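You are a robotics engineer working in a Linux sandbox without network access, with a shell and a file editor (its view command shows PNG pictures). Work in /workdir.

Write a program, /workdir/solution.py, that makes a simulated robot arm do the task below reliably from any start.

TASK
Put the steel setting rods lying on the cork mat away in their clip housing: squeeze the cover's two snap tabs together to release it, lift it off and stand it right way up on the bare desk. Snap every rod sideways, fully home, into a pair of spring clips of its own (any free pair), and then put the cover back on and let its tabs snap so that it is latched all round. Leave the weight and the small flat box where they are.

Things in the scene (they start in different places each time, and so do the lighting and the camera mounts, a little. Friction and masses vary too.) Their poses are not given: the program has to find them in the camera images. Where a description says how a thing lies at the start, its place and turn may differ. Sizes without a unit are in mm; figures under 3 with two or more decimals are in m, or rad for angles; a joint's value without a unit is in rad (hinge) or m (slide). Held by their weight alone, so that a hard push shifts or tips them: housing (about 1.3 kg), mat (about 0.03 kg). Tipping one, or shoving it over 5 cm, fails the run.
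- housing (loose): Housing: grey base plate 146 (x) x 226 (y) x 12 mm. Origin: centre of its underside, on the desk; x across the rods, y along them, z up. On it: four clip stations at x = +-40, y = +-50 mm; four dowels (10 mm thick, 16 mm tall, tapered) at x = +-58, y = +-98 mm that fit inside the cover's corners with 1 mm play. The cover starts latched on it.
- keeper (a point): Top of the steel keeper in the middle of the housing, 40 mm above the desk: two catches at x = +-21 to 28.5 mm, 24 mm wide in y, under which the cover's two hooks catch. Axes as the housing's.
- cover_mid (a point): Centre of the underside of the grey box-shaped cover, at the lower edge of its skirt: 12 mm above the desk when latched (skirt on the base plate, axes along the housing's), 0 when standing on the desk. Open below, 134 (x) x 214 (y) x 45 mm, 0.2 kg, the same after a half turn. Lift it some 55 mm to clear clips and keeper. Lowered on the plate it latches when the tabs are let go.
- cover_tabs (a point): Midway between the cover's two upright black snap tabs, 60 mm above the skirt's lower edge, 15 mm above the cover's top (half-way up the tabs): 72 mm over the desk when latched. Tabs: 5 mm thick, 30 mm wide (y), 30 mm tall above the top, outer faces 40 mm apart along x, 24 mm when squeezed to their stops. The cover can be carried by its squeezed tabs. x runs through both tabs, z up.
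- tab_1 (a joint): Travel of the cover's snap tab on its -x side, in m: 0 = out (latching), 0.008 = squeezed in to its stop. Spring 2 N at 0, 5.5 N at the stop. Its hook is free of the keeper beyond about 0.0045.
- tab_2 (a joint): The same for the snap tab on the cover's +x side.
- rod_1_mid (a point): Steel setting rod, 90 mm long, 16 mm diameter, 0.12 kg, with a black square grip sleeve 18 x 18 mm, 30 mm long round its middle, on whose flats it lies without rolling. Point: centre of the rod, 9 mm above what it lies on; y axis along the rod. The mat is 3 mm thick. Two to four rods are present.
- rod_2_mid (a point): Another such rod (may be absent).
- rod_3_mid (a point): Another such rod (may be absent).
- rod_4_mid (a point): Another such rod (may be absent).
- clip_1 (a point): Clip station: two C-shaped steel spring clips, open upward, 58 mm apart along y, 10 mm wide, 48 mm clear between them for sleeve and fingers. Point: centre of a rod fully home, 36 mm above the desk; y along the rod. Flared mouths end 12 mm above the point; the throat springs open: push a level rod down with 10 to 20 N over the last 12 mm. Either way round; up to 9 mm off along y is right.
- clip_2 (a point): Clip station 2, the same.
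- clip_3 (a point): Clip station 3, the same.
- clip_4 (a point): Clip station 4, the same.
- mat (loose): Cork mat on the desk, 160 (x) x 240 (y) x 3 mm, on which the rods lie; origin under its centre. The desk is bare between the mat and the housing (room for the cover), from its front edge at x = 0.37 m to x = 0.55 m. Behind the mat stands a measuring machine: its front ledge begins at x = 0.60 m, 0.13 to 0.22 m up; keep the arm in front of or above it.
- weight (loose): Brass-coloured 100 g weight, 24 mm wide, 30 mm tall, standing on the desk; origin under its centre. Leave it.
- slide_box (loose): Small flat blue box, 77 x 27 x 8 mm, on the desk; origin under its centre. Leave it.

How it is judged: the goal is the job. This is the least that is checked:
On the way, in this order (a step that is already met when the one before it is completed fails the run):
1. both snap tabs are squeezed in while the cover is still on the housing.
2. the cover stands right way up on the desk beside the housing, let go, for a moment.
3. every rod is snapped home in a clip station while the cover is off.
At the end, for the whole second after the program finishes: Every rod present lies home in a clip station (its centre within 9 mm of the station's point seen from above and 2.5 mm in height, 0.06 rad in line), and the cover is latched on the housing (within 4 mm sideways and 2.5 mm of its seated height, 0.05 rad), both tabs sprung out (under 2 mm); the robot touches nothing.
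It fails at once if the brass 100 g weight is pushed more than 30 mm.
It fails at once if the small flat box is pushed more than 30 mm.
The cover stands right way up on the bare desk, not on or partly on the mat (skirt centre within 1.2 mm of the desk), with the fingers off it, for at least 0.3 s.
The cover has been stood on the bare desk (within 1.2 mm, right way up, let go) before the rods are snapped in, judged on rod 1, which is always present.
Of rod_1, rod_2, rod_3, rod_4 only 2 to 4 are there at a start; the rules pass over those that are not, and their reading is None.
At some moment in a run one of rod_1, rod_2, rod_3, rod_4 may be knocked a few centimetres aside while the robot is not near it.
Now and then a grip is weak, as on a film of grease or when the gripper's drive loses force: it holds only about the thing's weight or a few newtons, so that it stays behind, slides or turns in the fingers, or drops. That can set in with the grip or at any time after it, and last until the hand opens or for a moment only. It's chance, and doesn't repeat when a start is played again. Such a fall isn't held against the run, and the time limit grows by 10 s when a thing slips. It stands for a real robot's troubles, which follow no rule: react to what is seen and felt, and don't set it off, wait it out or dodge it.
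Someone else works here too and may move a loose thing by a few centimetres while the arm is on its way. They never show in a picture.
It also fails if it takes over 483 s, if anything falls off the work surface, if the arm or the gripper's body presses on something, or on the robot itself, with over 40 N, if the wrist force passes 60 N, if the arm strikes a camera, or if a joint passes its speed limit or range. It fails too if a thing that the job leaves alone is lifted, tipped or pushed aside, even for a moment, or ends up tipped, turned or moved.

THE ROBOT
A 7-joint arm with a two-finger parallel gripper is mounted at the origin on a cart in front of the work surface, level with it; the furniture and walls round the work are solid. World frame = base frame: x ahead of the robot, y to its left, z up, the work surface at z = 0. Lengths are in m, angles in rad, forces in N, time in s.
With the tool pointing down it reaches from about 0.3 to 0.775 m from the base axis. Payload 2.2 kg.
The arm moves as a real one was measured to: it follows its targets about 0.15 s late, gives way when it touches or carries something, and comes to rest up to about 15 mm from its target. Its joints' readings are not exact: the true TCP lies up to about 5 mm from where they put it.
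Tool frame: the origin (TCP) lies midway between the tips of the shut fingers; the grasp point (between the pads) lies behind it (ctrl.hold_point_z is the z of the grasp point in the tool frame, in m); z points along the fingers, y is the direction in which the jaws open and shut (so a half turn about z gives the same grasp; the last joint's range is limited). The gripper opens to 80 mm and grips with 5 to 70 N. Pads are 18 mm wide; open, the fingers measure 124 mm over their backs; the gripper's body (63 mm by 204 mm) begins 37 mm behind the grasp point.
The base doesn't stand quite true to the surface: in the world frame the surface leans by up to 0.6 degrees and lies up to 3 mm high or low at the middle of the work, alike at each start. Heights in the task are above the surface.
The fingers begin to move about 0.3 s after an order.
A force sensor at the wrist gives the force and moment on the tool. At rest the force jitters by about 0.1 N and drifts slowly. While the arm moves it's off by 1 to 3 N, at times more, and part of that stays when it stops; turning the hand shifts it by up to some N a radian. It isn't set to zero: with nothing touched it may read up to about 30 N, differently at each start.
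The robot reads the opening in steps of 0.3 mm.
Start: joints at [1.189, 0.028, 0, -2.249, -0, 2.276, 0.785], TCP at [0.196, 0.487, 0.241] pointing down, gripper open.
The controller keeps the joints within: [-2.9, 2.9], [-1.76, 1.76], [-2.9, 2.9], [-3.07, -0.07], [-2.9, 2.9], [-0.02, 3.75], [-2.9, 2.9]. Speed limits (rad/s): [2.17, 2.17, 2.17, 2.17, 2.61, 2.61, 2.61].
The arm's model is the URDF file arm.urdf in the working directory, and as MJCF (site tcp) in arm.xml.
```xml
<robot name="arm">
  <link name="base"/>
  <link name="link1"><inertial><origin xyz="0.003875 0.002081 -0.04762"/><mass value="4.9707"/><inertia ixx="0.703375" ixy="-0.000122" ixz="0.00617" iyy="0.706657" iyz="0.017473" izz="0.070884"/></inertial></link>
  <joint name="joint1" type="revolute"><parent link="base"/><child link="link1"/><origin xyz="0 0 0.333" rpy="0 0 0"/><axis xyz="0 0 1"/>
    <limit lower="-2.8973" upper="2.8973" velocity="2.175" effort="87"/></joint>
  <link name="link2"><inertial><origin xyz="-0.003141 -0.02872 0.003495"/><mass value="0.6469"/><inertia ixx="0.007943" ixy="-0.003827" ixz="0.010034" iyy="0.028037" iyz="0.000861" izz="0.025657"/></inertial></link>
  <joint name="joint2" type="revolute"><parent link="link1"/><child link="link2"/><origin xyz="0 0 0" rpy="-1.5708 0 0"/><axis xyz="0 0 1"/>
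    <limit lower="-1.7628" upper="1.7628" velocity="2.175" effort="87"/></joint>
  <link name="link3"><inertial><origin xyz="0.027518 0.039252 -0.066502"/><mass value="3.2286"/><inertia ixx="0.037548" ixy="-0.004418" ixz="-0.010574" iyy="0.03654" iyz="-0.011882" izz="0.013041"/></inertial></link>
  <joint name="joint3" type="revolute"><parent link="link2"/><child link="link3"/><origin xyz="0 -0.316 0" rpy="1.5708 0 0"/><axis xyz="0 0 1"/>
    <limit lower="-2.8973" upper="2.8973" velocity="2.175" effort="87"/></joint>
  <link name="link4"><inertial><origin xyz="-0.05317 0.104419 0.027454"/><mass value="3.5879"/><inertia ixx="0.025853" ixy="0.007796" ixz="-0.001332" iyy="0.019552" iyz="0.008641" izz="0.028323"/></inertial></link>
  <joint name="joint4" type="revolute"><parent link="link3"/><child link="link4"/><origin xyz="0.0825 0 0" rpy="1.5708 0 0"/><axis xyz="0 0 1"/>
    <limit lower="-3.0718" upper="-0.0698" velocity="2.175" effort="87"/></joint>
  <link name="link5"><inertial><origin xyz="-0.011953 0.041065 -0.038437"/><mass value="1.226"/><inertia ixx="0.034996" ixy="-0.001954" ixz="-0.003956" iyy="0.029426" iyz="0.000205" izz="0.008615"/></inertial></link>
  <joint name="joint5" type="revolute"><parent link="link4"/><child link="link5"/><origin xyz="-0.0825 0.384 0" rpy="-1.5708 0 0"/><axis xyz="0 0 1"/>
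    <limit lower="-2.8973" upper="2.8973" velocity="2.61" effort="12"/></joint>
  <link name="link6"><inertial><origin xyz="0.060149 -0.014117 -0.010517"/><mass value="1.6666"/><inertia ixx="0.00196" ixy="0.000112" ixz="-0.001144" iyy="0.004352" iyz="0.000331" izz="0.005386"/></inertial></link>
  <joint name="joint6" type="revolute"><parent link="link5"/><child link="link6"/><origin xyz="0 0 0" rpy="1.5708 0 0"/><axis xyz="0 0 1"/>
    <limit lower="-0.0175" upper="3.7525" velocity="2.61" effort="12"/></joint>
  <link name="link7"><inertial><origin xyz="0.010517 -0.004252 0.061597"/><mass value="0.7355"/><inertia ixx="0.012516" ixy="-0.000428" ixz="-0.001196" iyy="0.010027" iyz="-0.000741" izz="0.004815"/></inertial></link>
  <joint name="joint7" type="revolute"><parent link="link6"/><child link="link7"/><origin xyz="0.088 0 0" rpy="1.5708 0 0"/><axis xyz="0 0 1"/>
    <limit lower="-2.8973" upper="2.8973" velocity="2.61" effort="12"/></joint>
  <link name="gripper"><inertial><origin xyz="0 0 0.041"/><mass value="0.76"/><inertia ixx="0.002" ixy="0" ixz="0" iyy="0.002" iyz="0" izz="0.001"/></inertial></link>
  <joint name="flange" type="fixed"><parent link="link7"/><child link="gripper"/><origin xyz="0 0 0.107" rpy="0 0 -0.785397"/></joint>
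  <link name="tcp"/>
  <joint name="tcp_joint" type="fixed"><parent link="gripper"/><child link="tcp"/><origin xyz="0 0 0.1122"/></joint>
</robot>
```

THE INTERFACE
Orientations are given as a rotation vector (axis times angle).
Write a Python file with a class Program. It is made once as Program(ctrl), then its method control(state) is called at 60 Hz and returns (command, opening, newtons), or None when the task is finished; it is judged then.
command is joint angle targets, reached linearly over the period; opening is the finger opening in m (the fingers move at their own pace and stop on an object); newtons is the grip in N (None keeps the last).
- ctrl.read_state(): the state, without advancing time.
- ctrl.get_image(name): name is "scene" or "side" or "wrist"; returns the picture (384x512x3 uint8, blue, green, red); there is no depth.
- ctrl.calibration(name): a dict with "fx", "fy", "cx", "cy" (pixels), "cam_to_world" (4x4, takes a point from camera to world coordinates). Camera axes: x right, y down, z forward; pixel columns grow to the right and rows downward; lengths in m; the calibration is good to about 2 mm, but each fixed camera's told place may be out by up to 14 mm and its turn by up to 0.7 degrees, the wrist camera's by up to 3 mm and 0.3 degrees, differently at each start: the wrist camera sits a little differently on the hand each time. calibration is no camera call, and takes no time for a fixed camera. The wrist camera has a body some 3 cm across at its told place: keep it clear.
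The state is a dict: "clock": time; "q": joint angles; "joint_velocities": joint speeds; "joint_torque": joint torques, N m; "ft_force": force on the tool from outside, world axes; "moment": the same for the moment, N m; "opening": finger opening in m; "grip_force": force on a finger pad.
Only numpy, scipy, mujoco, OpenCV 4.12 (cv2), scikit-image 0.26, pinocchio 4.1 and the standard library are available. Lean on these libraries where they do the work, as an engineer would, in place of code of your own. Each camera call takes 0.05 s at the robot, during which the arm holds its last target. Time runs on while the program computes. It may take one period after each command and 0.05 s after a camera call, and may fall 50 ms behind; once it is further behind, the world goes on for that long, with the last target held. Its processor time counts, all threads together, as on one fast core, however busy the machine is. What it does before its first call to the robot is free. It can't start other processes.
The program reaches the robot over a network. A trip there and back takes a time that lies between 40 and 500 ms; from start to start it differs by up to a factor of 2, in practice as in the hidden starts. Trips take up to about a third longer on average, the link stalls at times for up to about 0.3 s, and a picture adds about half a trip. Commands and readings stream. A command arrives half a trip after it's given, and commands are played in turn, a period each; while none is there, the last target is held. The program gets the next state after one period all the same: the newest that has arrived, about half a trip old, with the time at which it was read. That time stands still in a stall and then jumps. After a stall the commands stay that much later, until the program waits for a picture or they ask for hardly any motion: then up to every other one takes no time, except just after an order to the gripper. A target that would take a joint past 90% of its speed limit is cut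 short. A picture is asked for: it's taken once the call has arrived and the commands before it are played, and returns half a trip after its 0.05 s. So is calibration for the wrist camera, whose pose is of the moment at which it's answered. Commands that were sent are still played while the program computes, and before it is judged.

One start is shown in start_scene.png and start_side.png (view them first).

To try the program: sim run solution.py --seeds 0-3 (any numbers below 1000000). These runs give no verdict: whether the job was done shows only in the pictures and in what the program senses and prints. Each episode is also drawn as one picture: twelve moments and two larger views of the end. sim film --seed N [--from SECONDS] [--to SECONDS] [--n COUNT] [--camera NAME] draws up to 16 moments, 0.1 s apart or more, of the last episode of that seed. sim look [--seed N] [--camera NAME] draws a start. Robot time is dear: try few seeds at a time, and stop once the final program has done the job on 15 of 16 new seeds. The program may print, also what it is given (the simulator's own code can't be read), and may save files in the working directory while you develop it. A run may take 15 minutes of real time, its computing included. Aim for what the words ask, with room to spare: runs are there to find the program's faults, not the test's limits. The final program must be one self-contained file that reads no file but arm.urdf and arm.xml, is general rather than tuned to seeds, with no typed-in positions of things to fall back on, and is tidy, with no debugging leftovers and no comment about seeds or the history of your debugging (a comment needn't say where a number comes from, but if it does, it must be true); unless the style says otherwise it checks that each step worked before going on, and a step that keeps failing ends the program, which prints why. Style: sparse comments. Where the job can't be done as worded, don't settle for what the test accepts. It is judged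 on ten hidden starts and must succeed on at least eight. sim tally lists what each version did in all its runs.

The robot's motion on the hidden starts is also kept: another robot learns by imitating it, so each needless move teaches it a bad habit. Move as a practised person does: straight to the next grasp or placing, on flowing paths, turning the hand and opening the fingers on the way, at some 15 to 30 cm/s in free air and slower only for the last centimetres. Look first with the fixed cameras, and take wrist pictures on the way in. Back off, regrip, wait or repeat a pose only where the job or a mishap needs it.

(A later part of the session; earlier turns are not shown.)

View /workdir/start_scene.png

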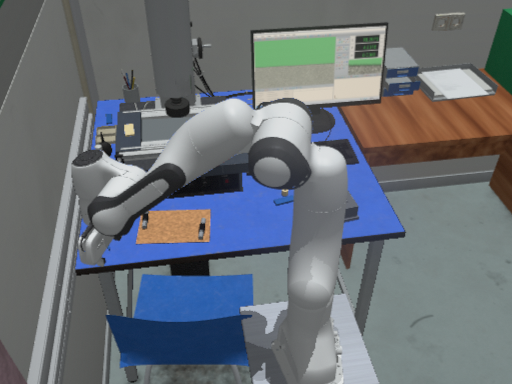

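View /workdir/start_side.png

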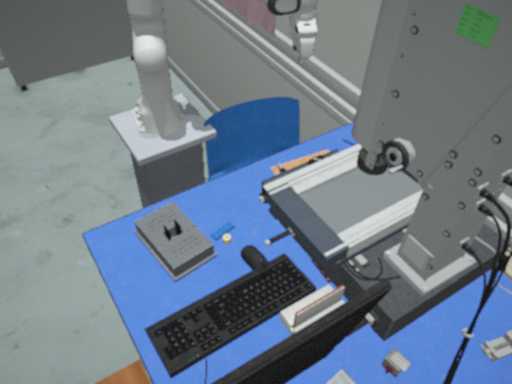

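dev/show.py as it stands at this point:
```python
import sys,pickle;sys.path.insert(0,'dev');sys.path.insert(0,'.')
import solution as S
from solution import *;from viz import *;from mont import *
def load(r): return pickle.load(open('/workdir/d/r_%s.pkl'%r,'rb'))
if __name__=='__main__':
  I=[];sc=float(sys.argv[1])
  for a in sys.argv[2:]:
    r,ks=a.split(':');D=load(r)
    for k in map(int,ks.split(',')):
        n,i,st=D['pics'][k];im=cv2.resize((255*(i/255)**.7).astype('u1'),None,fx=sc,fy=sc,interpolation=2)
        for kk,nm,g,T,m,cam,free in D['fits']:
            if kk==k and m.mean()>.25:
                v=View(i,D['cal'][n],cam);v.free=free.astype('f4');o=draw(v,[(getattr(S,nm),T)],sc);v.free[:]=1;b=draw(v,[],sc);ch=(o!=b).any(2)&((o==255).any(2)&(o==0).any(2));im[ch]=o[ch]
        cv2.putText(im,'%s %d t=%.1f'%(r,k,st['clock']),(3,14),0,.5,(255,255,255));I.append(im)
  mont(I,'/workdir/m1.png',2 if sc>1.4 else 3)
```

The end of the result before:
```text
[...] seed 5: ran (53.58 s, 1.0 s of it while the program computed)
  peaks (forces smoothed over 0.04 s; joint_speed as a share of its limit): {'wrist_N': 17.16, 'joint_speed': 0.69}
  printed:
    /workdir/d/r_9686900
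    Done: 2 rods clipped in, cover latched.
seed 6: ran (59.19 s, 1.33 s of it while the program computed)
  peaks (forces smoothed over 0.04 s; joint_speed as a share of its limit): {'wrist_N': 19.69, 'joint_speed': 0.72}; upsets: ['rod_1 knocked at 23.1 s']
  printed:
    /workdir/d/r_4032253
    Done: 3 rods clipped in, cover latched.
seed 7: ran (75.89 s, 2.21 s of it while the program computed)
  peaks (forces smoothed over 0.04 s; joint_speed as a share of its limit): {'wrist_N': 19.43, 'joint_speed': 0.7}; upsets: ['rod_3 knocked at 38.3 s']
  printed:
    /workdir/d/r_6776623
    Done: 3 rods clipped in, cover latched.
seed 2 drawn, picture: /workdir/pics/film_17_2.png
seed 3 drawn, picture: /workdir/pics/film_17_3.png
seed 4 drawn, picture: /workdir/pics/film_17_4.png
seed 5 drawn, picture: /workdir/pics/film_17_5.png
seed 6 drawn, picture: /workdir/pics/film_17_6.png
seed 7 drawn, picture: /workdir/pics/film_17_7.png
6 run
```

```bash
cd /workdir; cat > dev/brief.sh <<'E'
#!/bin/bash
grep -v -E "adopt|ROD.*\[ *[0-9]{1,2} +[0-9]{1,2} +[0-9]+ +[0-9]+ +[0-9]+\]|side PLATE|scene MAT|-> \.\.|[0-9] [a-z_]+$" /workdir/d/r_$1.txt | cut -c1-150
E
chmod +x dev/brief.sh; dev/brief.sh 9674222; echo; dev/brief.sh 6776623; grep -c "find_rod$" d/r_*.txt; grep -h "sync" d/r_9703905.txt d/r_9820003.txt d/r_9686900.txt d/r_4032253.txt; grep -h "wrist C" d/r_[946]*.txt; grep -hE "ROD.* 1.57[0-3] \[ *0" d/r_[946]*.txt | grep -v "\[[0-9][0-9][0-9]\."
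```

```text
  0.32    fit 0 side CLOSED [ 565.  -294.2    0.2] [-0.6 -8.6] 1.326 [77  0  0 95]
  5.38    fit 2 wrist CLOSED [ 546.1 -303.5    0.2] [-7.4  1.3] 1.322 [100  82 100   0]
  5.38 find_cover -> True
  6.67 reach_for_tabs -> True
 10.25 carry_cover -> True
 10.54    sync err [ 0.4 -0.9  1.3 -0.9 -2.1  5.1] F [-1.6 -1.1 -3.3] o 0.0215
 10.78 stand_cover -> True
 10.78 take_cover_off -> None
 11.28 scene rods [(527, 266), (527, 397), (456, 209), (470, 333)]
 13.88    fit 5 wrist ROD [463.1 192.8  11.6] [ 0.9 -8.5] 1.524 [100 100  95 100  92]
 13.88    fit 5 wrist ROD [473.3 320.5  11.7] [ 0.4 -8.8] 1.569 [100  75  92 100 100]
 13.88    fit 5 wrist ROD [532.1 252.1  11.8] [-0.1 -8.9] 1.395 [100 100  85 100 100]
 18.97    fit 7 wrist ROD [ 0.   0.3 -5.3] [2.9 0.2] 1.572 [  0 100  72   0  94]
 18.97    fit 7 wrist PLATE [ 547.4 -301.9    0.1] [-7.4  1.3] 1.322 [89]
 20.91    sync err [-1.5 -0.5 -1.2  1.3  1.8 -0.6] F [-2.8  0.7  6.5] o 0.0177
 20.91 clip_rod -> None
 21.65 scene rods [(527, 266), (527, 397), (470, 333)]
 25.29    fit 9 wrist ROD [472.1 318.9  12.4] [ 1.2 -8.3] 1.567 [100 100  95 100  95]
 25.29    fit 9 wrist ROD [531.7 250.5  11.2] [-0.3 -8.7] 1.386 [ 50 100  94  75 100]
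 25.29    fit 9 wrist ROD [532.7 383.1  12. ] [ 1.  -8.8] 1.546 [ 75 100  80 100  91]
 30.89    fit 11 wrist ROD [-0.4  0.2 -4.7] [1.4 0.4] 1.572 [  0 100  80   0  94]
 30.89    fit 11 wrist PLATE [ 547.3 -302.3   -1. ] [-7.4  1.3] 1.322 [100]
 32.87    sync err [-0.8 -0.2  0.4  1.1  0.2 -0.3] F [-3.2  0.7  8.2] o 0.0177
 32.87 clip_rod -> None
 33.59 scene rods [(527, 266), (527, 397)]
 37.22    fit 13 wrist ROD [531.  251.4  12.4] [-0.8 -8.4] 1.39 [100 100  95 100 100]
 42.62    fit 15 wrist ROD [-0.   0.2 -5.5] [5.5 0.5] 1.572 [  0 100  77   0  86]
 42.62    fit 15 wrist PLATE [ 547.7 -302.6   -0.8] [-7.4  1.2] 1.323 [96]
 44.58    sync err [-0.9 -0.  -0.6  1.5  0.4 -0.6] F [-3.   0.7  7. ] o 0.0177
 44.58 clip_rod -> None
 45.29 scene rods [(527, 397)]
 49.38    fit 17 wrist ROD [531.4 382.4  13. ] [ 1.  -8.5] 1.542 [100 100  95  93  95]
 55.35    fit 19 wrist ROD [-0.4  0.2 -5.4] [8.7 0.4] 1.572 [  0 100  77   0  89]
 55.35    fit 19 wrist PLATE [ 548.1 -302.5   -0.7] [-7.4  1.2] 1.324 [89]
 57.24    sync err [-0.9 -0.3 -0.4  1.6  0.  -0.3] F [-3.4  1.1  7.9] o 0.0177
 57.24 clip_rod -> None
 59.72    fit 20 wrist PLATE [ 547.6 -302.4   -0.9] [-7.4  1.3] 1.322 [93]
 59.72    fit 20 wrist ROD [ 585.4 -353.8   35.9] [-4.8 -5.9] 1.324 [ 80 100  70  57  24]
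 59.72    fit 20 wrist ROD [ 488.  -329.1   34. ] [-9.5 -7.9] 1.321 [100 100  94  15  33]
 59.72    fit 20 wrist ROD [ 606.1 -275.7   34.4] [-10.9  -1.1] 1.324 [100  85  75  61  60]
 59.72    fit 20 wrist ROD [ 507.2 -250.6   34.4] [-9.4 -0.9] 1.321 [100 100  95  47  53]
 59.72 check_stations -> None
 59.72 stow_rods -> None
 61.98    fit 21 wrist COVER [457.8 -15.9  -0.4] [-13.2  -0.8] 0.003 [100  80  75]
 61.98 find_cover -> False
 63.17 reach_for_tabs -> True
 65.82 carry_cover -> True
 68.47    sync err [ 1.6 -0.2  8.   1.3 -4.2  2.7] F [-2.4  3.2  5.8] o 0.0215
 68.47 seat_cover -> False
 71.29 carry_cover -> True
 71.59    sync err [ 0.3 -0.4  1.  -0.3 -1.4 -1.3] F [-0.1  0.1 -3.6] o 0.0215
 71.85 stand_cover -> True
 74.95    fit 24 wrist PLATE [ 547.7 -302.4   -0.9] [-7.4  1.2] 1.322 [97]
 74.95    fit 24 wrist ROD [ 578.6 -352.    35.1] [-9.7 -6.3] 1.325 [100  87  72  63  20]
 74.95 check_stations -> [ 586.  -353.4   35.4]
 76.38    fit 25 wrist PLATE [ 547.7 -302.5   -0.9] [-7.4  1.2] 1.322 [89]
 76.38    fit 25 wrist ROD [ 580.2 -351.9   32. ] [-45.2  44.4] 1.305 [100  87  86  33  39]
 76.38    fit 25 wrist ROD [ 574.9 -351.6   41.9] [-90.5 -15.3] 1.314 [100   0  79  34  38]
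 76.38    fit 25 wrist ROD [ 608.1 -273.2   31.6] [-57.8  -7.3] 1.302 [100 100  90  80  71]
 79.83    fit 26 wrist ROD [  1.3  -0.1 -10. ] [-11.5  -0.2] 1.568 [  0 100  71   0  88]
 79.83    fit 26 wrist PLATE [ 547.9 -302.5   -0.8] [-7.4  1.2] 1.323 [89]
 81.78    sync err [-1.7 -0.2 -3.3  2.6  0.4 -0.8] F [-2.1 -0.2  3.2] o 0.0177
 81.78 clip_rod -> [ 586.3 -353.4   35.5]
 84.00    fit 27 wrist PLATE [ 547.8 -302.5   -0.8] [-7.4  1.2] 1.322 [83]
 84.00    fit 27 wrist ROD [ 587.4 -353.7   30.8] [-38.2  66.6] 1.31 [100 100  79  50  43]
 84.00    fit 27 wrist ROD [ 583.6 -353.5   38. ] [22.5 -4.5] 1.323 [100 100  73  43  36]
 84.00    fit 27 wrist ROD [ 605.2 -275.2   36.1] [-24.7 -97.9] 1.326 [100 100  75  83  92]
 87.40    fit 28 wrist ROD [  2.1   0.  -11.1] [-22.5  -0.4] 1.569 [  0 100  57   0  87]
 87.85 scene rods []
 92.58 lay_rod_down -> [511.  218.9  12.2]
 92.58 clip_rod -> [511.  218.9  12.2]
 94.89    fit 30 wrist ROD [506.1 218.3  12.5] [ 1.  -7.3] 1.531 [100 100  95 100  85]
100.27    fit 32 wrist ROD [ 0.1  0.2 -4.9] [7.5 0.5] 1.572 [  0 100  81   0  89]
100.27    fit 32 wrist PLATE [ 548.  -302.5   -0.7] [-7.4  1.2] 1.324 [89]
102.19    sync err [-0.7 -0.2 -0.1  1.6 -0.5 -0. ] F [-3.4  1.   8.2] o 0.0177
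102.19 clip_rod -> None
106.76 find_rod -> None
109.15 find_rod -> None
112.59    fit 35 wrist PLATE [ 546.  -303.8   -0.7] [-7.4  1.2] 1.322 [95]
112.59    fit 35 wrist ROD [ 479.3 -332.3   22.2] [ 54.7 -84.4] 1.292 [100  87  82  66  73]
112.59    fit 35 wrist ROD [ 482.8 -331.3   28.7] [ 18.  -40.6] 1.309 [100  87  79  58  73]
112.59    fit 35 wrist ROD [ 583.6 -355.9   33.3] [ 13.2 -18.3] 1.322 [100 100  94  45  14]
112.59    fit 35 wrist ROD [ 583.6 -355.9   33.4] [ 18.5 -19.1] 1.319 [100 100  97  38  14]
112.59    fit 35 wrist ROD [ 497.2 -249.8   17.7] [132.  68.] 1.341 [100 100  75  58  72]
112.59    fit 35 wrist ROD [ 504.6 -252.4   33.7] [ 2.7 41.6] 1.322 [ 87 100  66  50  73]
112.59    fit 35 wrist ROD [ 602.9 -276.9   33.1] [25.3 47.4] 1.357 [100 100  93  40  50]
112.59    fit 35 wrist ROD [ 603.  -277.2   34.9] [11.4 49. ] 1.341 [100 100  94  14  51]
114.56    fit 36 wrist PLATE [ 545.7 -303.6   -0.8] [-7.4  1.2] 1.321 [82]
114.56    fit 36 wrist ROD [ 503.1 -251.8   31.1] [ 19.8 -76.1] 1.326 [100 100  78  60  41]
114.56    fit 36 wrist ROD [ 509.6 -252.3   43.9] [-66.7  53.4] 1.292 [ 12 100  62  28  30]
114.56 find_rod -> None
mount [ 71.6 -14.3 -91.6]

  0.47    fit 0 side CLOSED [ 580.4 -246.4    0.2] [ 0.1 -8.6] 1.409 [100   0  36 100]
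  6.16    fit 2 wrist CLOSED [ 586.3 -249.7    0.3] [-5.1 -0.9] 1.406 [100  73  95   0]
  6.16 find_cover -> True
  7.44 reach_for_tabs -> True
 11.11 carry_cover -> True
 11.62    sync err [ 0.5 -0.8  0.9 -0.4 -2.   4.7] F [-0.8 -3.8  4.4] o 0.0215
 11.87 stand_cover -> True
 11.87 take_cover_off -> None
 12.63 scene rods [(487, 327), (479, 206), (542, 394)]
 15.45    fit 5 wrist ROD [495.2 203.3  12.5] [ 0.7 -7.3] 1.534 [100 100  95 100 100]
 20.79    fit 7 wrist ROD [ 0.4 -0.  -5.5] [19.6  0.3] 1.571 [  0 100  90   0  55]
 20.79    fit 7 wrist PLATE [ 588.4 -248.8    0.3] [-5.2 -0.9] 1.406 [90]
 22.83    sync err [-1.4 -0.5 -0.5  1.   1.7 -0.4] F [-4.9 -3.5 14.7] o 0.0177
 22.83 clip_rod -> None
 23.77 scene rods [(487, 327), (542, 394)]
 27.40    fit 9 wrist ROD [501.2 328.3  13. ] [-0.6 -7.3] 1.382 [100 100  95  96 100]
 27.40    fit 9 wrist ROD [557.1 393.9  12.1] [ 2.  -8.5] 1.643 [  0 100  93   0 100]
 33.34    fit 11 wrist ROD [ 0.3 -0.  -5.4] [19.9  0. ] 1.57 [  0 100  81   0  55]
 33.34    fit 11 wrist PLATE [ 588.6 -249.2   -0.1] [-5.2 -0.9] 1.406 [100]
 35.41    sync err [-0.8 -0.   0.4  1.2  0.6 -0.1] F [-5.3 -4.  15.7] o 0.0177
 35.41 clip_rod -> None
 36.37 scene rods [(542, 394)]
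 40.42    fit 13 wrist ROD [555.9 393.3  13.6] [ 1.8 -8.3] 1.643 [100 100  95 100 100]
 46.78    fit 15 wrist ROD [-0.8  0.1 -5.7] [-57.9  -0.1] 1.571 [  0 100  50   0  61]
 46.78    fit 15 wrist PLATE [ 588.4 -249.1   -0.1] [-5.2 -0.9] 1.408 [94]
 48.93    sync err [-1.1 -0.2 -0.6  0.8  0.7 -2.8] F [-5.1 -3.7 14.6] o 0.0177
 48.93 clip_rod -> None
 49.89 scene rods []
 51.84    fit 17 wrist PLATE [ 589.2 -249.3   -0.3] [-5.2 -0.9] 1.407 [100]
 51.84    fit 17 wrist ROD [ 531.  -280.9   34.7] [-5.4 -7.9] 1.416 [100 100  87  35  43]
 51.84    fit 17 wrist ROD [ 637.7 -216.6   35.2] [-12.    1.5] 1.408 [100  71  72  46  20]
 51.84 check_stations -> [ 644.9 -218.1   36. ]
 53.62    fit 18 wrist PLATE [ 588.7 -249.3   -0.3] [-5.2 -0.9] 1.406 [100]
 53.62    fit 18 wrist ROD [ 637.  -216.8   35. ] [-31.6  23.9] 1.397 [100  75  86  35  10]
 57.63    fit 19 wrist ROD [ 0.7 -0.  -7.5] [-4.5 -0.2] 1.57 [  0 100  75   0  53]
 57.63    fit 19 wrist PLATE [ 588.7 -249.3   -0.5] [-5.2 -0.9] 1.406 [100]
 59.73    sync err [-0.8 -0.2 -1.5  1.7 -0.8 -0.3] F [-4.8 -3.9 12.7] o 0.0177
 59.73 clip_rod -> None
 60.71 scene rods []
 62.65    fit 21 wrist PLATE [ 589.5 -249.3   -0.5] [-5.2 -0.9] 1.407 [97]
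 62.65    fit 21 wrist ROD [ 531.1 -280.9   34.7] [-5.2 -8.2] 1.417 [100 100  90  32  46]
 62.65    fit 21 wrist ROD [ 648.7 -217.2   31.9] [-7.1  4.9] 1.406 [100   0  65  52  32]
 62.65    fit 21 wrist ROD [ 644.4 -218.    37.1] [-4.9  2.2] 1.411 [100 100  80  51  36]
 62.65    fit 21 wrist ROD [ 544.8 -201.1   34.2] [-7.9 -3.7] 1.41 [100 100  97  29  15]
 62.65 check_stations -> None
 62.65 stow_rods -> None
 65.10    fit 22 wrist COVER [457.6   6.9  -0.3] [-10.8  -1. ] 0.007 [100  77  88]
 65.10 find_cover -> False
 66.28 reach_for_tabs -> True
 69.07 carry_cover -> True
 71.53    sync err [-0.4 -0.3  0.9  1.  -1.2 -0.5] F [-6.2 -3.5  7. ] o 0.0215
 71.53 seat_cover -> True
 74.19    fit 25 wrist CLOSED [ 589.2 -249.1    0.4] [-9.7 -4.2] 1.406 [100 100  72   0]
 74.19 find_cover -> True
 74.19 put_cover_on -> None
mount [ 69.3 -13.2 -90.8]
d/r_1845477.txt:6
d/r_1866549.txt:9
d/r_4032253.txt:3
d/r_6776623.txt:4
d/r_9674222.txt:11
d/r_9686900.txt:3
d/r_9703905.txt:5
d/r_9820003.txt:3
 10.40    sync err [ 0.7 -0.8  1.7 -0.4 -2.7  4.6] F [0.1 0.5 4. ] o 0.0215
 20.49    sync err [-1.5  0.5 -2.2  1.5  3.   0.6] F [ 0.3 -1.8 12.4] o 0.0177
 32.28    sync err [-1.2  0.5 -1.2  1.9  2.1  0. ] F [ 0.4 -1.3 13.6] o 0.0177
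 44.38    sync err [-1.   0.3 -0.   1.6  0.7 -0.1] F [-0.1 -0.9 14.4] o 0.0177
 59.09    sync err [-0.8  0.3  0.4  1.9 -0.8 -2.8] F [ 0.3 -1.2 14.3] o 0.0177
 69.80    sync err [ 0.1 -0.3  1.   0.8 -2.  -0.8] F [ 1.9 -0.1  6.3] o 0.0215
 11.88    sync err [ 0.2 -0.8  0.6  0.6 -1.5  3.7] F [-5.4 -1.4  1.3] o 0.0215
 23.74    sync err [-1.4 -0.2 -0.6  1.7  1.6 -0.3] F [-1.2 -0.7 11.9] o 0.0177
 35.98    sync err [-0.9  0.1 -0.3  1.7  0.7  0.1] F [-1.8 -1.1 12.8] o 0.0177
 49.63    sync err [-1.4  0.2 -1.1  2.1  1.7 -0.1] F [-0.8 -0.7 11.7] o 0.0177
 61.52    sync err [-0.  -0.5  0.6  0.4 -2.2 -0.9] F [-0.3 -1.2  2.8] o 0.0215
 10.74    sync err [ 0.3 -0.9  0.9 -0.6 -2.   4.6] F [-1.5 -6.2  2.2] o 0.0215
 21.30    sync err [-1.5 -0.5 -0.5  1.4  1.5 -0.5] F [ -2.2 -10.5  12.9] o 0.0177
 38.83    sync err [-1.  -0.2 -0.1  0.2  1.5 -1.7] F [ -3.2 -10.5  13.5] o 0.0177
 49.63    sync err [-0.2 -0.5  0.5  0.5 -1.9 -0.7] F [ -1.4 -10.3   3.9] o 0.0215
 10.26    sync err [ 0.4 -0.9  1.  -0.6 -2.   4.6] F [-5.8  6.7  4.5] o 0.0215
 20.73    sync err [-1.4 -0.3 -0.4  1.4  1.6  0.1] F [-10.9   2.6  15.4] o 0.0177
 32.22    sync err [-0.8 -0.   0.1  1.5  0.6 -0.8] F [-10.8   2.6  15.8] o 0.0177
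 44.68    sync err [-0.9  0.2 -0.7  0.8  0.4 -0.4] F [-1.7  2.1 14.1] o 0.0177
 55.40    sync err [ 0.6 -1.1  1.  -1.7 -3.6 -0.1] F [-0.2  2.4  5.9] o 0.0215
  5.25    fit 2 wrist CLOSED [ 569.5 -289.     0.2] [-7.5 -1.1] 1.495 [100  69 100   0]
 49.40    fit 18 wrist COVER [456.9 -20.8  -0.1] [-5.8 -1.8] 0.001 [68 55 80]
 49.40    fit 18 wrist COVER [456.7 -21.1   0. ] [-3.   1.4] 0.001 [68 57 80]
 49.40    fit 18 wrist COVER [444.4  -5.7  41.1] [-26.4  10.5] -0.002 [100  33   0]
 49.40    fit 18 wrist COVER [437.  -44.7  63.2] [ -7.8 -10. ] 0.004 [100   0  38]
 57.62    fit 21 wrist CLOSED [ 569.1 -289.9    0.3] [-6.5 -0.8] 1.495 [100  57  92   0]
  6.16    fit 2 wrist CLOSED [ 586.3 -249.7    0.3] [-5.1 -0.9] 1.406 [100  73  95   0]
 65.10    fit 22 wrist COVER [457.6   6.9  -0.3] [-10.8  -1. ] 0.007 [100  77  88]
 74.19    fit 25 wrist CLOSED [ 589.2 -249.1    0.4] [-9.7 -4.2] 1.406 [100 100  72   0]
  5.38    fit 2 wrist CLOSED [ 546.1 -303.5    0.2] [-7.4  1.3] 1.322 [100  82 100   0]
 61.98    fit 21 wrist COVER [457.8 -15.9  -0.4] [-13.2  -0.8] 0.003 [100  80  75]
  5.63    fit 2 wrist CLOSED [ 586.  -287.7    0.3] [-7.4 -0.9] 1.437 [100  72  96   0]
 43.60    fit 16 wrist COVER [457.5 -19.2  -0.4] [-11.   -1.4] 0.003 [100  73  66]
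 51.95    fit 19 wrist CLOSED [ 587.4 -286.9    0.4] [-9.5 -5.1] 1.434 [100 100  75   0]
  5.28    fit 2 wrist CLOSED [ 595.  -262.4    0.1] [-5.  -1.5] 1.617 [72  0  0  0]
  5.28    fit 2 wrist COVER [ 543.4 -261.8    1.4] [-8.5 -1.7] 1.613 [33 25  0]
  5.28    fit 2 wrist COVER [ 532.3 -265.3   12.1] [ 3.2 -0.5] 1.616 [100  79  95]
  5.28    fit 2 wrist COVER [ 535.8 -264.5   13.1] [-53.4  -9.3] 1.643 [51 54 50]
  5.28    fit 2 wrist COVER [ 556.4 -276.6   57.4] [ -7.1 -10.9] 1.613 [91 45  0]
 63.85    fit 22 wrist COVER [457.7   1.7  -0.1] [-10.5   1.3] 0.007 [91 77 77]
 72.10    fit 25 wrist CLOSED [ 533.7 -265.9    0. ] [-7.1 -1. ] 1.614 [100  71  97   0]
  6.41    fit 2 wrist CLOSED [ 551.6 -288.5   -0.3] [-8.3 -2.5] 1.319 [100  87  80   0]
 55.00    fit 18 wrist COVER [457.3 -10.6  -0.7] [-9.3 -1.2] 0.004 [100  64  86]
 64.19    fit 21 wrist CLOSED [ 554.4 -288.9   -0.3] [-9.9 -2.8] 1.319 [100  88  88   0]
 18.75    fit 7 wrist ROD [-0.   0.3 -4.9] [11.6  0.4] 1.572 [  0 100  81   0  83]
 30.28    fit 11 wrist ROD [ 0.1  0.3 -4.8] [12.5  0.5] 1.571 [  0 100  81   0  90]
 42.69    fit 15 wrist ROD [-0.2  0.3 -5.3] [8.  0.5] 1.571 [  0 100  81   0  70]
 20.79    fit 7 wrist ROD [ 0.4 -0.  -5.5] [19.6  0.3] 1.571 [  0 100  90   0  55]
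 46.78    fit 15 wrist ROD [-0.8  0.1 -5.7] [-57.9  -0.1] 1.571 [  0 100  50   0  61]
 18.97    fit 7 wrist ROD [ 0.   0.3 -5.3] [2.9 0.2] 1.572 [  0 100  72   0  94]
 30.89    fit 11 wrist ROD [-0.4  0.2 -4.7] [1.4 0.4] 1.572 [  0 100  80   0  94]
 42.62    fit 15 wrist ROD [-0.   0.2 -5.5] [5.5 0.5] 1.572 [  0 100  77   0  86]
 55.35    fit 19 wrist ROD [-0.4  0.2 -5.4] [8.7 0.4] 1.572 [  0 100  77   0  89]
100.27    fit 32 wrist ROD [ 0.1  0.2 -4.9] [7.5 0.5] 1.572 [  0 100  81   0  89]
 19.33    fit 7 wrist ROD [ 0.8  0.4 -3.5] [-8.1  0.4] 1.571 [  0 100  71   0  82]
 36.91    fit 13 wrist ROD [-0.7  0.3 -5. ] [-38.1   0.5] 1.572 [  0 100  66   0  81]
 18.60    fit 7 wrist ROD [ 0.3  0.2 -5.9] [-13.    0.2] 1.571 [  0 100  80   0  35]
 30.33    fit 11 wrist ROD [ 0.7  0.2 -7.3] [-8.4  0.3] 1.572 [  0 100  60   0  29]
 42.44    fit 15 wrist ROD [-0.6  0.2 -4.8] [1.9 0.4] 1.572 [  0 100  77   0  53]
 57.16    fit 20 wrist ROD [-0.6  0.1 -4.4] [1.7 0.3] 1.572 [  0 100  80   0  53]
 33.89    fit 11 wrist ROD [ 0.2  0.2 -4.8] [4.7 0.3] 1.571 [  0 100  81   0  88]
```

```bash
cd /workdir; grep "side" d/r_9674222.txt;  grep -h "side" d/r_6776623.txt d/r_9703905.txt d/r_9686900.txt d/r_4032253.txt; head -12 d/r_9820003.txt; head -12 d/r_9686900.txt;  grep -l "595\. " d/r_*.txt; grep -l "49.40    fit 18" d/r_*.txt; for r in 9703905 9686900; do dev/brief.sh $r | grep -v "fit.*ROD"; done
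```

```text
  0.32    fit 0 side CLOSED [ 565.  -294.2    0.2] [-0.6 -8.6] 1.326 [77  0  0 95]
 15.87    fit 6 side PLATE [ 561.4 -293.2    0.2] [-7.4  1.2] 1.33 [77]
 27.13    fit 10 side PLATE [ 561.  -293.     0.1] [-7.4  1.2] 1.33 [79]
 39.00    fit 14 side PLATE [ 560.4 -292.9   -1. ] [-7.4  1.2] 1.33 [79]
 51.14    fit 18 side PLATE [ 560.3 -293.    -0.8] [-7.4  1.2] 1.331 [82]
 63.65    fit 22 side PLATE [ 560.3 -293.1   -0.9] [-7.4  1.2] 1.331 [83]
 66.28    fit 23 side PLATE [ 564.5 -300.1   -0.9] [-7.4  0.7] 1.401 [97]
 96.67    fit 31 side PLATE [ 560.3 -293.    -0.8] [-7.4  1.2] 1.33 [81]
  0.47    fit 0 side CLOSED [ 580.4 -246.4    0.2] [ 0.1 -8.6] 1.409 [100   0  36 100]
 17.62    fit 6 side PLATE [ 578.1 -246.5    0.3] [-5.1 -1. ] 1.414 [94]
 29.48    fit 10 side PLATE [ 577.7 -246.4    0.3] [-5.1 -1. ] 1.415 [94]
 42.42    fit 14 side PLATE [ 577.3 -246.4   -0.1] [-5.1 -1. ] 1.416 [95]
 67.01    fit 23 side PLATE [ 576.5 -246.2   -0.5] [-5.2 -1. ] 1.415 [92]
 69.74    fit 24 side PLATE [ 580.2 -246.6   -0.5] [-5.2 -1. ] 1.415 [97]
  0.34    fit 0 side CLOSED [ 540.4 -261.9    0.2] [ 1.8 -8.4] 1.604 [65 36 54 96]
 15.53    fit 6 side PLATE [ 538.7 -263.     0.2] [ 1.8 -8.4] 1.612 [79]
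 26.66    fit 10 side PLATE [ 538.6 -263.     0.2] [ 1.8 -8.4] 1.612 [80]
 38.62    fit 14 side PLATE [ 538.4 -263.     0.1] [ 1.9 -8.4] 1.612 [80]
 52.76    fit 19 side PLATE [ 538.4 -263.     0. ] [ 1.9 -8.4] 1.613 [81]
 65.55    fit 23 side PLATE [ 537.4 -262.8   -1.2] [ 1.9 -8.4] 1.615 [83]
 68.16    fit 24 side PLATE [ 539.3 -258.5   -1.2] [ 1.7 -8.5] 1.592 [87]
  0.35    fit 0 side CLOSED [ 580.1 -288.     0.2] [ 0.5 -8.6] 1.449 [100   0  36  98]
 16.04    fit 6 side PLATE [ 579.8 -288.6    0.3] [-7.3 -0.9] 1.445 [100]
 27.72    fit 10 side PLATE [ 579.4 -288.6    0.2] [-7.4 -0.9] 1.445 [97]
 32.93    fit 12 side PLATE [ 579.3 -288.6    0.2] [-7.4 -0.9] 1.445 [97]
 45.33    fit 17 side PLATE [ 579.1 -288.5   -0.4] [-7.4 -0.9] 1.445 [97]
 47.98    fit 18 side PLATE [ 581.4 -288.    -0.4] [-7.4 -0.9] 1.439 [100]
  0.30    fit 0 side CLOSED [ 577.1 -273.1    0.2] [ 0.8 -8.6] 1.486 [88  9 36 97]
 15.62    fit 6 side PLATE [ 575.9 -273.7    0.2] [-7.5 -1. ] 1.491 [77]
 26.71    fit 10 side PLATE [ 575.8 -273.7    0.1] [-7.5 -1. ] 1.491 [80]
 38.51    fit 14 side PLATE [ 575.6 -273.7   -0.2] [-7.5 -1. ] 1.491 [80]
 51.18    fit 19 side PLATE [ 575.3 -273.6   -0.6] [-7.5 -1. ] 1.491 [83]
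 53.79    fit 20 side PLATE [ 576.1 -273.5   -0.6] [-7.5 -1. ] 1.488 [97]
  0.00    adopt err [ 191.5  487.1  240.8   -2.8   21.2 1168.5] at [ 191.5  487.1  240.8   -2.8   21.2 1168.5] F [-5.5 -0.5 -1.6] o 0.0805 0.0
  0.51    fit 0 side CLOSED [ 545.9 -295.1    0.2] [-0.7 -8.6] 1.32 [100   0   0  94]
  1.78 take_cover_off
  1.78 find_cover
  6.41    adopt err [-0.4 -0.4  0.1 -0.3  2.1  0.1] at [ 545.  -295.7  150.     1.2   -6.4 -251.2] F [-4.7  4.5 -1.7] o 0.056 0.0
  6.41    fit 2 wrist CLOSED [ 551.6 -288.5   -0.3] [-8.3 -2.5] 1.319 [100  87  80   0]
  6.41 find_cover -> True
  6.41 reach_for_tabs
  7.67 reach_for_tabs -> True
  8.41    fit 3 scene MAT [471.4 288.9  -0.1] [-8.5 -1.5] -0.0 [94]
  8.47    adopt err [-0.5 -0.8  0.5 -1.3 -0.2  0.7] at [ 550.6 -289.4   65.1    1.2   -8.6 -250.7] F [-5.1  5.2 -3.3] o 0.0212 25.0
  8.47 stand_cover
  0.00    adopt err [ 191.5  487.1  240.8   -2.9   21.2 1168.5] at [ 191.5  487.1  240.8   -2.9   21.2 1168.5] F [ 1.  -5.4 -1.1] o 0.0805 0.0
  0.35    fit 0 side CLOSED [ 580.1 -288.     0.2] [ 0.5 -8.6] 1.449 [100   0  36  98]
  1.33 take_cover_off
  1.33 find_cover
  5.63    adopt err [-0.5 -0.5  0.1 -1.1  2.4  0.3] at [ 579.2 -288.7  150.3    0.4   -6.1 -121.2] F [ 4.6 -6.6 -1.1] o 0.056 0.0
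  5.63    fit 2 wrist CLOSED [ 586.  -287.7    0.3] [-7.4 -0.9] 1.437 [100  72  96   0]
  5.63 find_cover -> True
  5.63 reach_for_tabs
  6.91 reach_for_tabs -> True
  7.42    fit 3 scene MAT [508.5 287.1  -0.1] [-8.6 -1. ] -0.053 [95]
  7.58    adopt err [-0.5 -0.7  0.4 -1.  -0.3  0.5] at [ 585.  -288.5   65.7   -0.1   -7.7 -133.4] F [ 3.8 -5.6  0.2] o 0.0215 24.9
  7.58 stand_cover
d/r_9703905.txt
d/r_4032253.txt
  0.34    fit 0 side CLOSED [ 540.4 -261.9    0.2] [ 1.8 -8.4] 1.604 [65 36 54 96]
  5.28    fit 2 wrist CLOSED [ 595.  -262.4    0.1] [-5.  -1.5] 1.617 [72  0  0  0]
  5.28    fit 2 wrist COVER [ 543.4 -261.8    1.4] [-8.5 -1.7] 1.613 [33 25  0]
  5.28    fit 2 wrist COVER [ 532.3 -265.3   12.1] [ 3.2 -0.5] 1.616 [100  79  95]
  5.28    fit 2 wrist COVER [ 535.8 -264.5   13.1] [-53.4  -9.3] 1.643 [51 54 50]
  5.28    fit 2 wrist COVER [ 556.4 -276.6   57.4] [ -7.1 -10.9] 1.613 [91 45  0]
  5.28 find_cover -> False
  6.74 reach_for_tabs -> True
 10.12 carry_cover -> True
 10.40    sync err [ 0.7 -0.8  1.7 -0.4 -2.7  4.6] F [0.1 0.5 4. ] o 0.0215
 10.65 stand_cover -> True
 10.65 take_cover_off -> None
 11.12 scene rods [(484, 216), (478, 348), (545, 409), (538, 279)]
 18.60    fit 7 wrist PLATE [ 534.2 -265.5    0.2] [ 1.9 -8.4] 1.616 [85]
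 20.49    sync err [-1.5  0.5 -2.2  1.5  3.   0.6] F [ 0.3 -1.8 12.4] o 0.0177
 20.49 clip_rod -> None
 21.21 scene rods [(478, 348), (545, 409), (539, 282)]
 30.33    fit 11 wrist PLATE [ 532.7 -265.     0.1] [ 1.9 -8.4] 1.614 [90]
 32.28    sync err [-1.2  0.5 -1.2  1.9  2.1  0. ] F [ 0.4 -1.3 13.6] o 0.0177
 32.28 clip_rod -> None
 33.02 scene rods [(545, 409), (539, 282)]
 42.44    fit 15 wrist PLATE [ 532.7 -265.7    0. ] [ 1.9 -8.4] 1.622 [98]
 44.38    sync err [-1.   0.3 -0.   1.6  0.7 -0.1] F [-0.1 -0.9 14.4] o 0.0177
 44.38 clip_rod -> None
 45.12 scene rods []
 57.16    fit 20 wrist PLATE [ 533.4 -265.4   -1.1] [ 1.9 -8.4] 1.622 [95]
 59.09    sync err [-0.8  0.3  0.4  1.9 -0.8 -2.8] F [ 0.3 -1.2 14.3] o 0.0177
 59.09 clip_rod -> None
 61.58    fit 21 wrist PLATE [ 533.  -265.1   -1.2] [ 1.9 -8.4] 1.615 [94]
 61.58 check_stations -> None
 61.58 stow_rods -> None
 63.85    fit 22 wrist COVER [457.7   1.7  -0.1] [-10.5   1.3] 0.007 [91 77 77]
 63.85 find_cover -> False
 65.07 reach_for_tabs -> True
 67.68 carry_cover -> True
 69.80    sync err [ 0.1 -0.3  1.   0.8 -2.  -0.8] F [ 1.9 -0.1  6.3] o 0.0215
 69.80 seat_cover -> True
 72.10    fit 25 wrist CLOSED [ 533.7 -265.9    0. ] [-7.1 -1. ] 1.614 [100  71  97   0]
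 72.10 find_cover -> True
 72.10 put_cover_on -> None
mount [ 69.  -14.1 -90.2]
  0.35    fit 0 side CLOSED [ 580.1 -288.     0.2] [ 0.5 -8.6] 1.449 [100   0  36  98]
  5.63    fit 2 wrist CLOSED [ 586.  -287.7    0.3] [-7.4 -0.9] 1.437 [100  72  96   0]
  5.63 find_cover -> True
  6.91 reach_for_tabs -> True
 10.44 carry_cover -> True
 10.74    sync err [ 0.3 -0.9  0.9 -0.6 -2.   4.6] F [-1.5 -6.2  2.2] o 0.0215
 10.99 stand_cover -> True
 10.99 take_cover_off -> None
 11.51 scene rods [(545, 251), (548, 385)]
 19.33    fit 7 wrist PLATE [ 587.2 -286.6    0.2] [-7.4 -0.9] 1.439 [91]
 21.30    sync err [-1.5 -0.5 -0.5  1.4  1.5 -0.5] F [ -2.2 -10.5  12.9] o 0.0177
 21.30 clip_rod -> None
 22.07 scene rods [(548, 385)]
 28.83 clip_rod -> [545.  383.2  20.7]
 36.91    fit 13 wrist PLATE [ 587.  -286.6   -0.1] [-7.4 -0.9] 1.439 [100]
 38.83    sync err [-1.  -0.2 -0.1  0.2  1.5 -1.7] F [ -3.2 -10.5  13.5] o 0.0177
 38.83 clip_rod -> None
 39.60 scene rods []
 41.35    fit 15 wrist PLATE [ 587.4 -287.    -0.4] [-7.4 -0.9] 1.437 [96]
 41.35 check_stations -> None
 41.35 stow_rods -> None
 43.60    fit 16 wrist COVER [457.5 -19.2  -0.4] [-11.   -1.4] 0.003 [100  73  66]
 43.60 find_cover -> False
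 44.81 reach_for_tabs -> True
 47.47 carry_cover -> True
 49.63    sync err [-0.2 -0.5  0.5  0.5 -1.9 -0.7] F [ -1.4 -10.3   3.9] o 0.0215
 49.63 seat_cover -> True
 51.95    fit 19 wrist CLOSED [ 587.4 -286.9    0.4] [-9.5 -5.1] 1.434 [100 100  75   0]
 51.95 find_cover -> True
 51.95 put_cover_on -> None
mount [ 67.3 -14.7 -92.7]
```

```bash
cd /workdir; python3 dev/show.py 1.5 9703905:2 4032253:18 9674222:23 9703905:24 9686900:9,11;  sed -n '/ 25\.[0-9]* /,/ 33\./p' d/r_9686900.txt | cut -c1-170; grep -n -A22 " 45.12 scene" d/r_9703905.txt | cut -c1-170; cd dev; python3 -c "
from show import *
for l in load('9686900')['log']:
  s=l[0]
  if 26.8<s['clock']<29 and int(s['clock']*60)%5==0: print(round(s['clock'],2),round(s['opening'],4),round(s['grip_force'],1),s['ft_force'].round(1),l[3][:3].round(4))"
```

View /workdir/m1.png

```text
 25.85    adopt err [-0.2  0.5  0.   3.2  1.9 -1.2] at [ 545.5  385.1  105.     4.7   -6.6 3140.3] F [ -0.3 -10.5  -1.1] o 0.0381 0.0
 25.85    fit 9 wrist ROD [543.7 381.7  13.4] [ 2.2 -8.8] 1.622 [100 100  93 100 100]
 25.85    fit 9 wrist ROD [660.2 401.2  13.1] [-8.5 -1.4] -0.006 [  0   0   0 100 100]
 25.85 find_rod -> ..
 25.85 pick_rod
 27.72    fit 10 side PLATE [ 579.4 -288.6    0.2] [-7.4 -0.9] 1.445 [97]
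 27.77    adopt err [-0.5  0.8  0.2  1.8 -0.7  2. ] at [ 543.5  382.5    8.6   13.1  -48.5 3194.5] F [ -0.6 -10.6  -1.4] o 0.0177 55.0
 27.77 pick_rod -> ..
 27.77 clip_rod
 28.83 clip_rod -> [545.  383.2  20.7]
 29.80    adopt err [ 0.1  1.1  0.8  0.9 -0.7  4.1] at [ 552.4  318.2  111.    12.1  -50.1 3179.5] F [ -0.6 -10.7  -1.4] o 0.031 0.0
 29.80 find_rod
 31.07    adopt err [ 0.1  0.  -0.1 -0.7 -0.2  0.1] at [ 545.1  383.2  104.9    0.8   -8.7 3195.2] F [ -0.1 -10.5  -1.2] o 0.0381 0.0
 31.07    fit 11 wrist ROD [663.9 258.4  12.9] [ 8.6 -0.3] 2.94 [ 0  0 27  0 50]
 31.07    fit 11 wrist ROD [543.7 383.6  13.5] [ 1.9 -7.2] 1.625 [100 100  95  97 100]
 31.07    fit 11 wrist ROD [659.7 396.5  13.2] [-8.5 -1.5] -0.006 [  0   0   0 100  93]
 31.07 find_rod -> ..
 31.07 pick_rod
 32.93    fit 12 side PLATE [ 579.3 -288.6    0.2] [-7.4 -0.9] 1.445 [97]
 32.98    adopt err [-0.3  0.5  0.1  1.6 -0.9  1. ] at [ 543.6  384.1    8.6   11.6  -48.9 3196.9] F [ -0.1 -10.8  -1.6] o 0.0177 55.0
 32.98 pick_rod -> ..
 32.98 clip_rod
 36.91    adopt err [-0.1 -0.3  0.4  0.2 -0.3  1.3] at [ 641.7 -253.8  115.4   -5.6  -58.1 3010.8] F [ -0.7 -10.1  -2.4] o 0.0177 55.0
 36.91    fit 13 wrist ROD [-0.7  0.3 -5. ] [-38.1   0.5] 1.572 [  0 100  66   0  81]
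 36.91    fit 13 wrist PLATE [ 587.  -286.6   -0.1] [-7.4 -0.9] 1.439 [100]
 38.83    sync err [-1.  -0.2 -0.1  0.2  1.5 -1.7] F [ -3.2 -10.5  13.5] o 0.0177
 38.83 clip_rod -> None
 39.60    fit 14 scene MAT [508.5 287.2  -0.1] [-8.6 -1.1] -0.053 [99]
 39.60 scene rods []
 39.60    adopt err [-0.8 -0.3  0.4 -0.1  0.8 -1.7] at [ 640.3 -253.8   31.8   -5.9  -57.1 3008.3] F [-0.7 -9.9 -1.2] o 0.0302 0.0
 39.60 check_stations
 41.35    adopt err [ 0.  -0.1 -0.1  1.9  1.   0.6] at [ 570.9 -284.9  164.7    2.8   -6.3 3010.7] F [ -0.6 -10.3  -1. ] o 0.056 0.0
 41.35    fit 15 wrist PLATE [ 587.4 -287.    -0.4] [-7.4 -0.9] 1.437 [96]
 41.35    fit 15 wrist ROD [ 648.8 -253.4   31.6] [-3.8  1. ] 1.438 [ 0  0 65 26 44]
 41.35    fit 15 wrist ROD [ 642.  -253.4   34.9] [-11.2  -2.7] 1.437 [100  85  75  50  56]
 41.35    fit 15 wrist ROD [ 641.3 -253.6   35.8] [-9.1 -3.3] 1.44 [85 85 70 59 40]
 41.35    fit 15 wrist ROD [ 550.5 -242.3   37.8] [-9.2 -6. ] 1.431 [ 0  0 48 24 17]
 41.35    fit 15 wrist ROD [ 541.4 -240.2   34.7] [-10.2  -4.8] 1.443 [100 100  95  35  43]
 41.35    fit 15 wrist ROD [ 538.  -239.6   33.9] [-8.3 -3.7] 1.442 [ 0  0 60 20 41]
81: 45.12 scene rods []
82- 45.12    adopt err [-0.8  0.2  0.5  1.2 -0.  -0.1] at [ 584.5 -303.1   31.2    9.6    3.3   51.3] F [ 2.5 -1.6 -0. ] o 0.0302 0.0
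83- 45.12 find_rod
84- 48.99    adopt err [0.1 0.  0.3 1.5 0.4 5.4] at [ 507.4  311.3  220.3    3.    -8.1 3147. ] F [-0.2 -0.6  0.2] o 0.0381 0.0
85- 48.99    fit 17 wrist ROD [507.1 485.9  11.7] [ 2.3 -8.3] 1.658 [100  75 100 100 100]
86- 48.99    fit 17 wrist ROD [657.2 203.5  12.6] [-8.7 -0.7] -0.115 [ 0  0 23 30  0]
87- 48.99    fit 17 wrist ROD [659.1 528.5  13.3] [-8.6 -0.2] -0.158 [ 0  0 50 58  0]
88- 48.99    fit 17 wrist ROD [657.5 300.4  13. ] [-8.3 -2.5] 0.113 [ 0  0 29  0 31]
89- 48.99    fit 17 wrist ROD [657.2 388.8  13.1] [8.6 0.5] 3.02 [ 0  0 31  0 27]
90- 48.99    fit 17 wrist ROD [658.4  80.   12.7] [-8.2 -2.8] 0.147 [ 0  0 40  0 27]
91- 48.99    fit 17 wrist ROD [657.4 480.1  13.3] [-8.2 -2.7] 0.143 [ 0  0 46  0 54]
92- 48.99    fit 17 wrist ROD [653.1 155.4  12.6] [-8.6 -1.4] 0.001 [ 0  0  3 40 36]
93- 48.99    fit 17 wrist ROD [653.5 353.7  13.1] [-8.5 -1.5] 0.005 [ 0  0  0 40 52]
94- 48.99 find_rod -> ..
95- 48.99 find_rod
96- 50.94    adopt err [-0.2  0.3  0.6  0.8  0.2  0.2] at [ 506.9  486.2  105.6    2.3   -8.3 3228.5] F [-0.2 -0.6  0.3] o 0.0381 0.0
97- 50.94    fit 18 wrist ROD [507.1 486.3  11. ] [ 1.7 -7.1] 1.65 [100 100  91 100  97]
98- 50.94 find_rod -> ..
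99- 50.94 pick_rod
100- 52.76    fit 19 side PLATE [ 538.4 -263.     0. ] [ 1.9 -8.4] 1.613 [81]
101- 52.81    adopt err [-0.4  0.5  0.2  1.1 -1.4  0.5] at [ 506.7  486.8    6.3    8.2    0.4 3221.3] F [-0.5 -0.7  1. ] o 0.0177 55.0
102- 52.81 pick_rod -> ..
103- 52.81 clip_rod
Traceback (most recent call last):
  File "<string>", line 2, in <module>
    from show import *
  File "/workdir/dev/show.py", line 2, in <module>
    import solution as S
ModuleNotFoundError: No module named 'solution'
```

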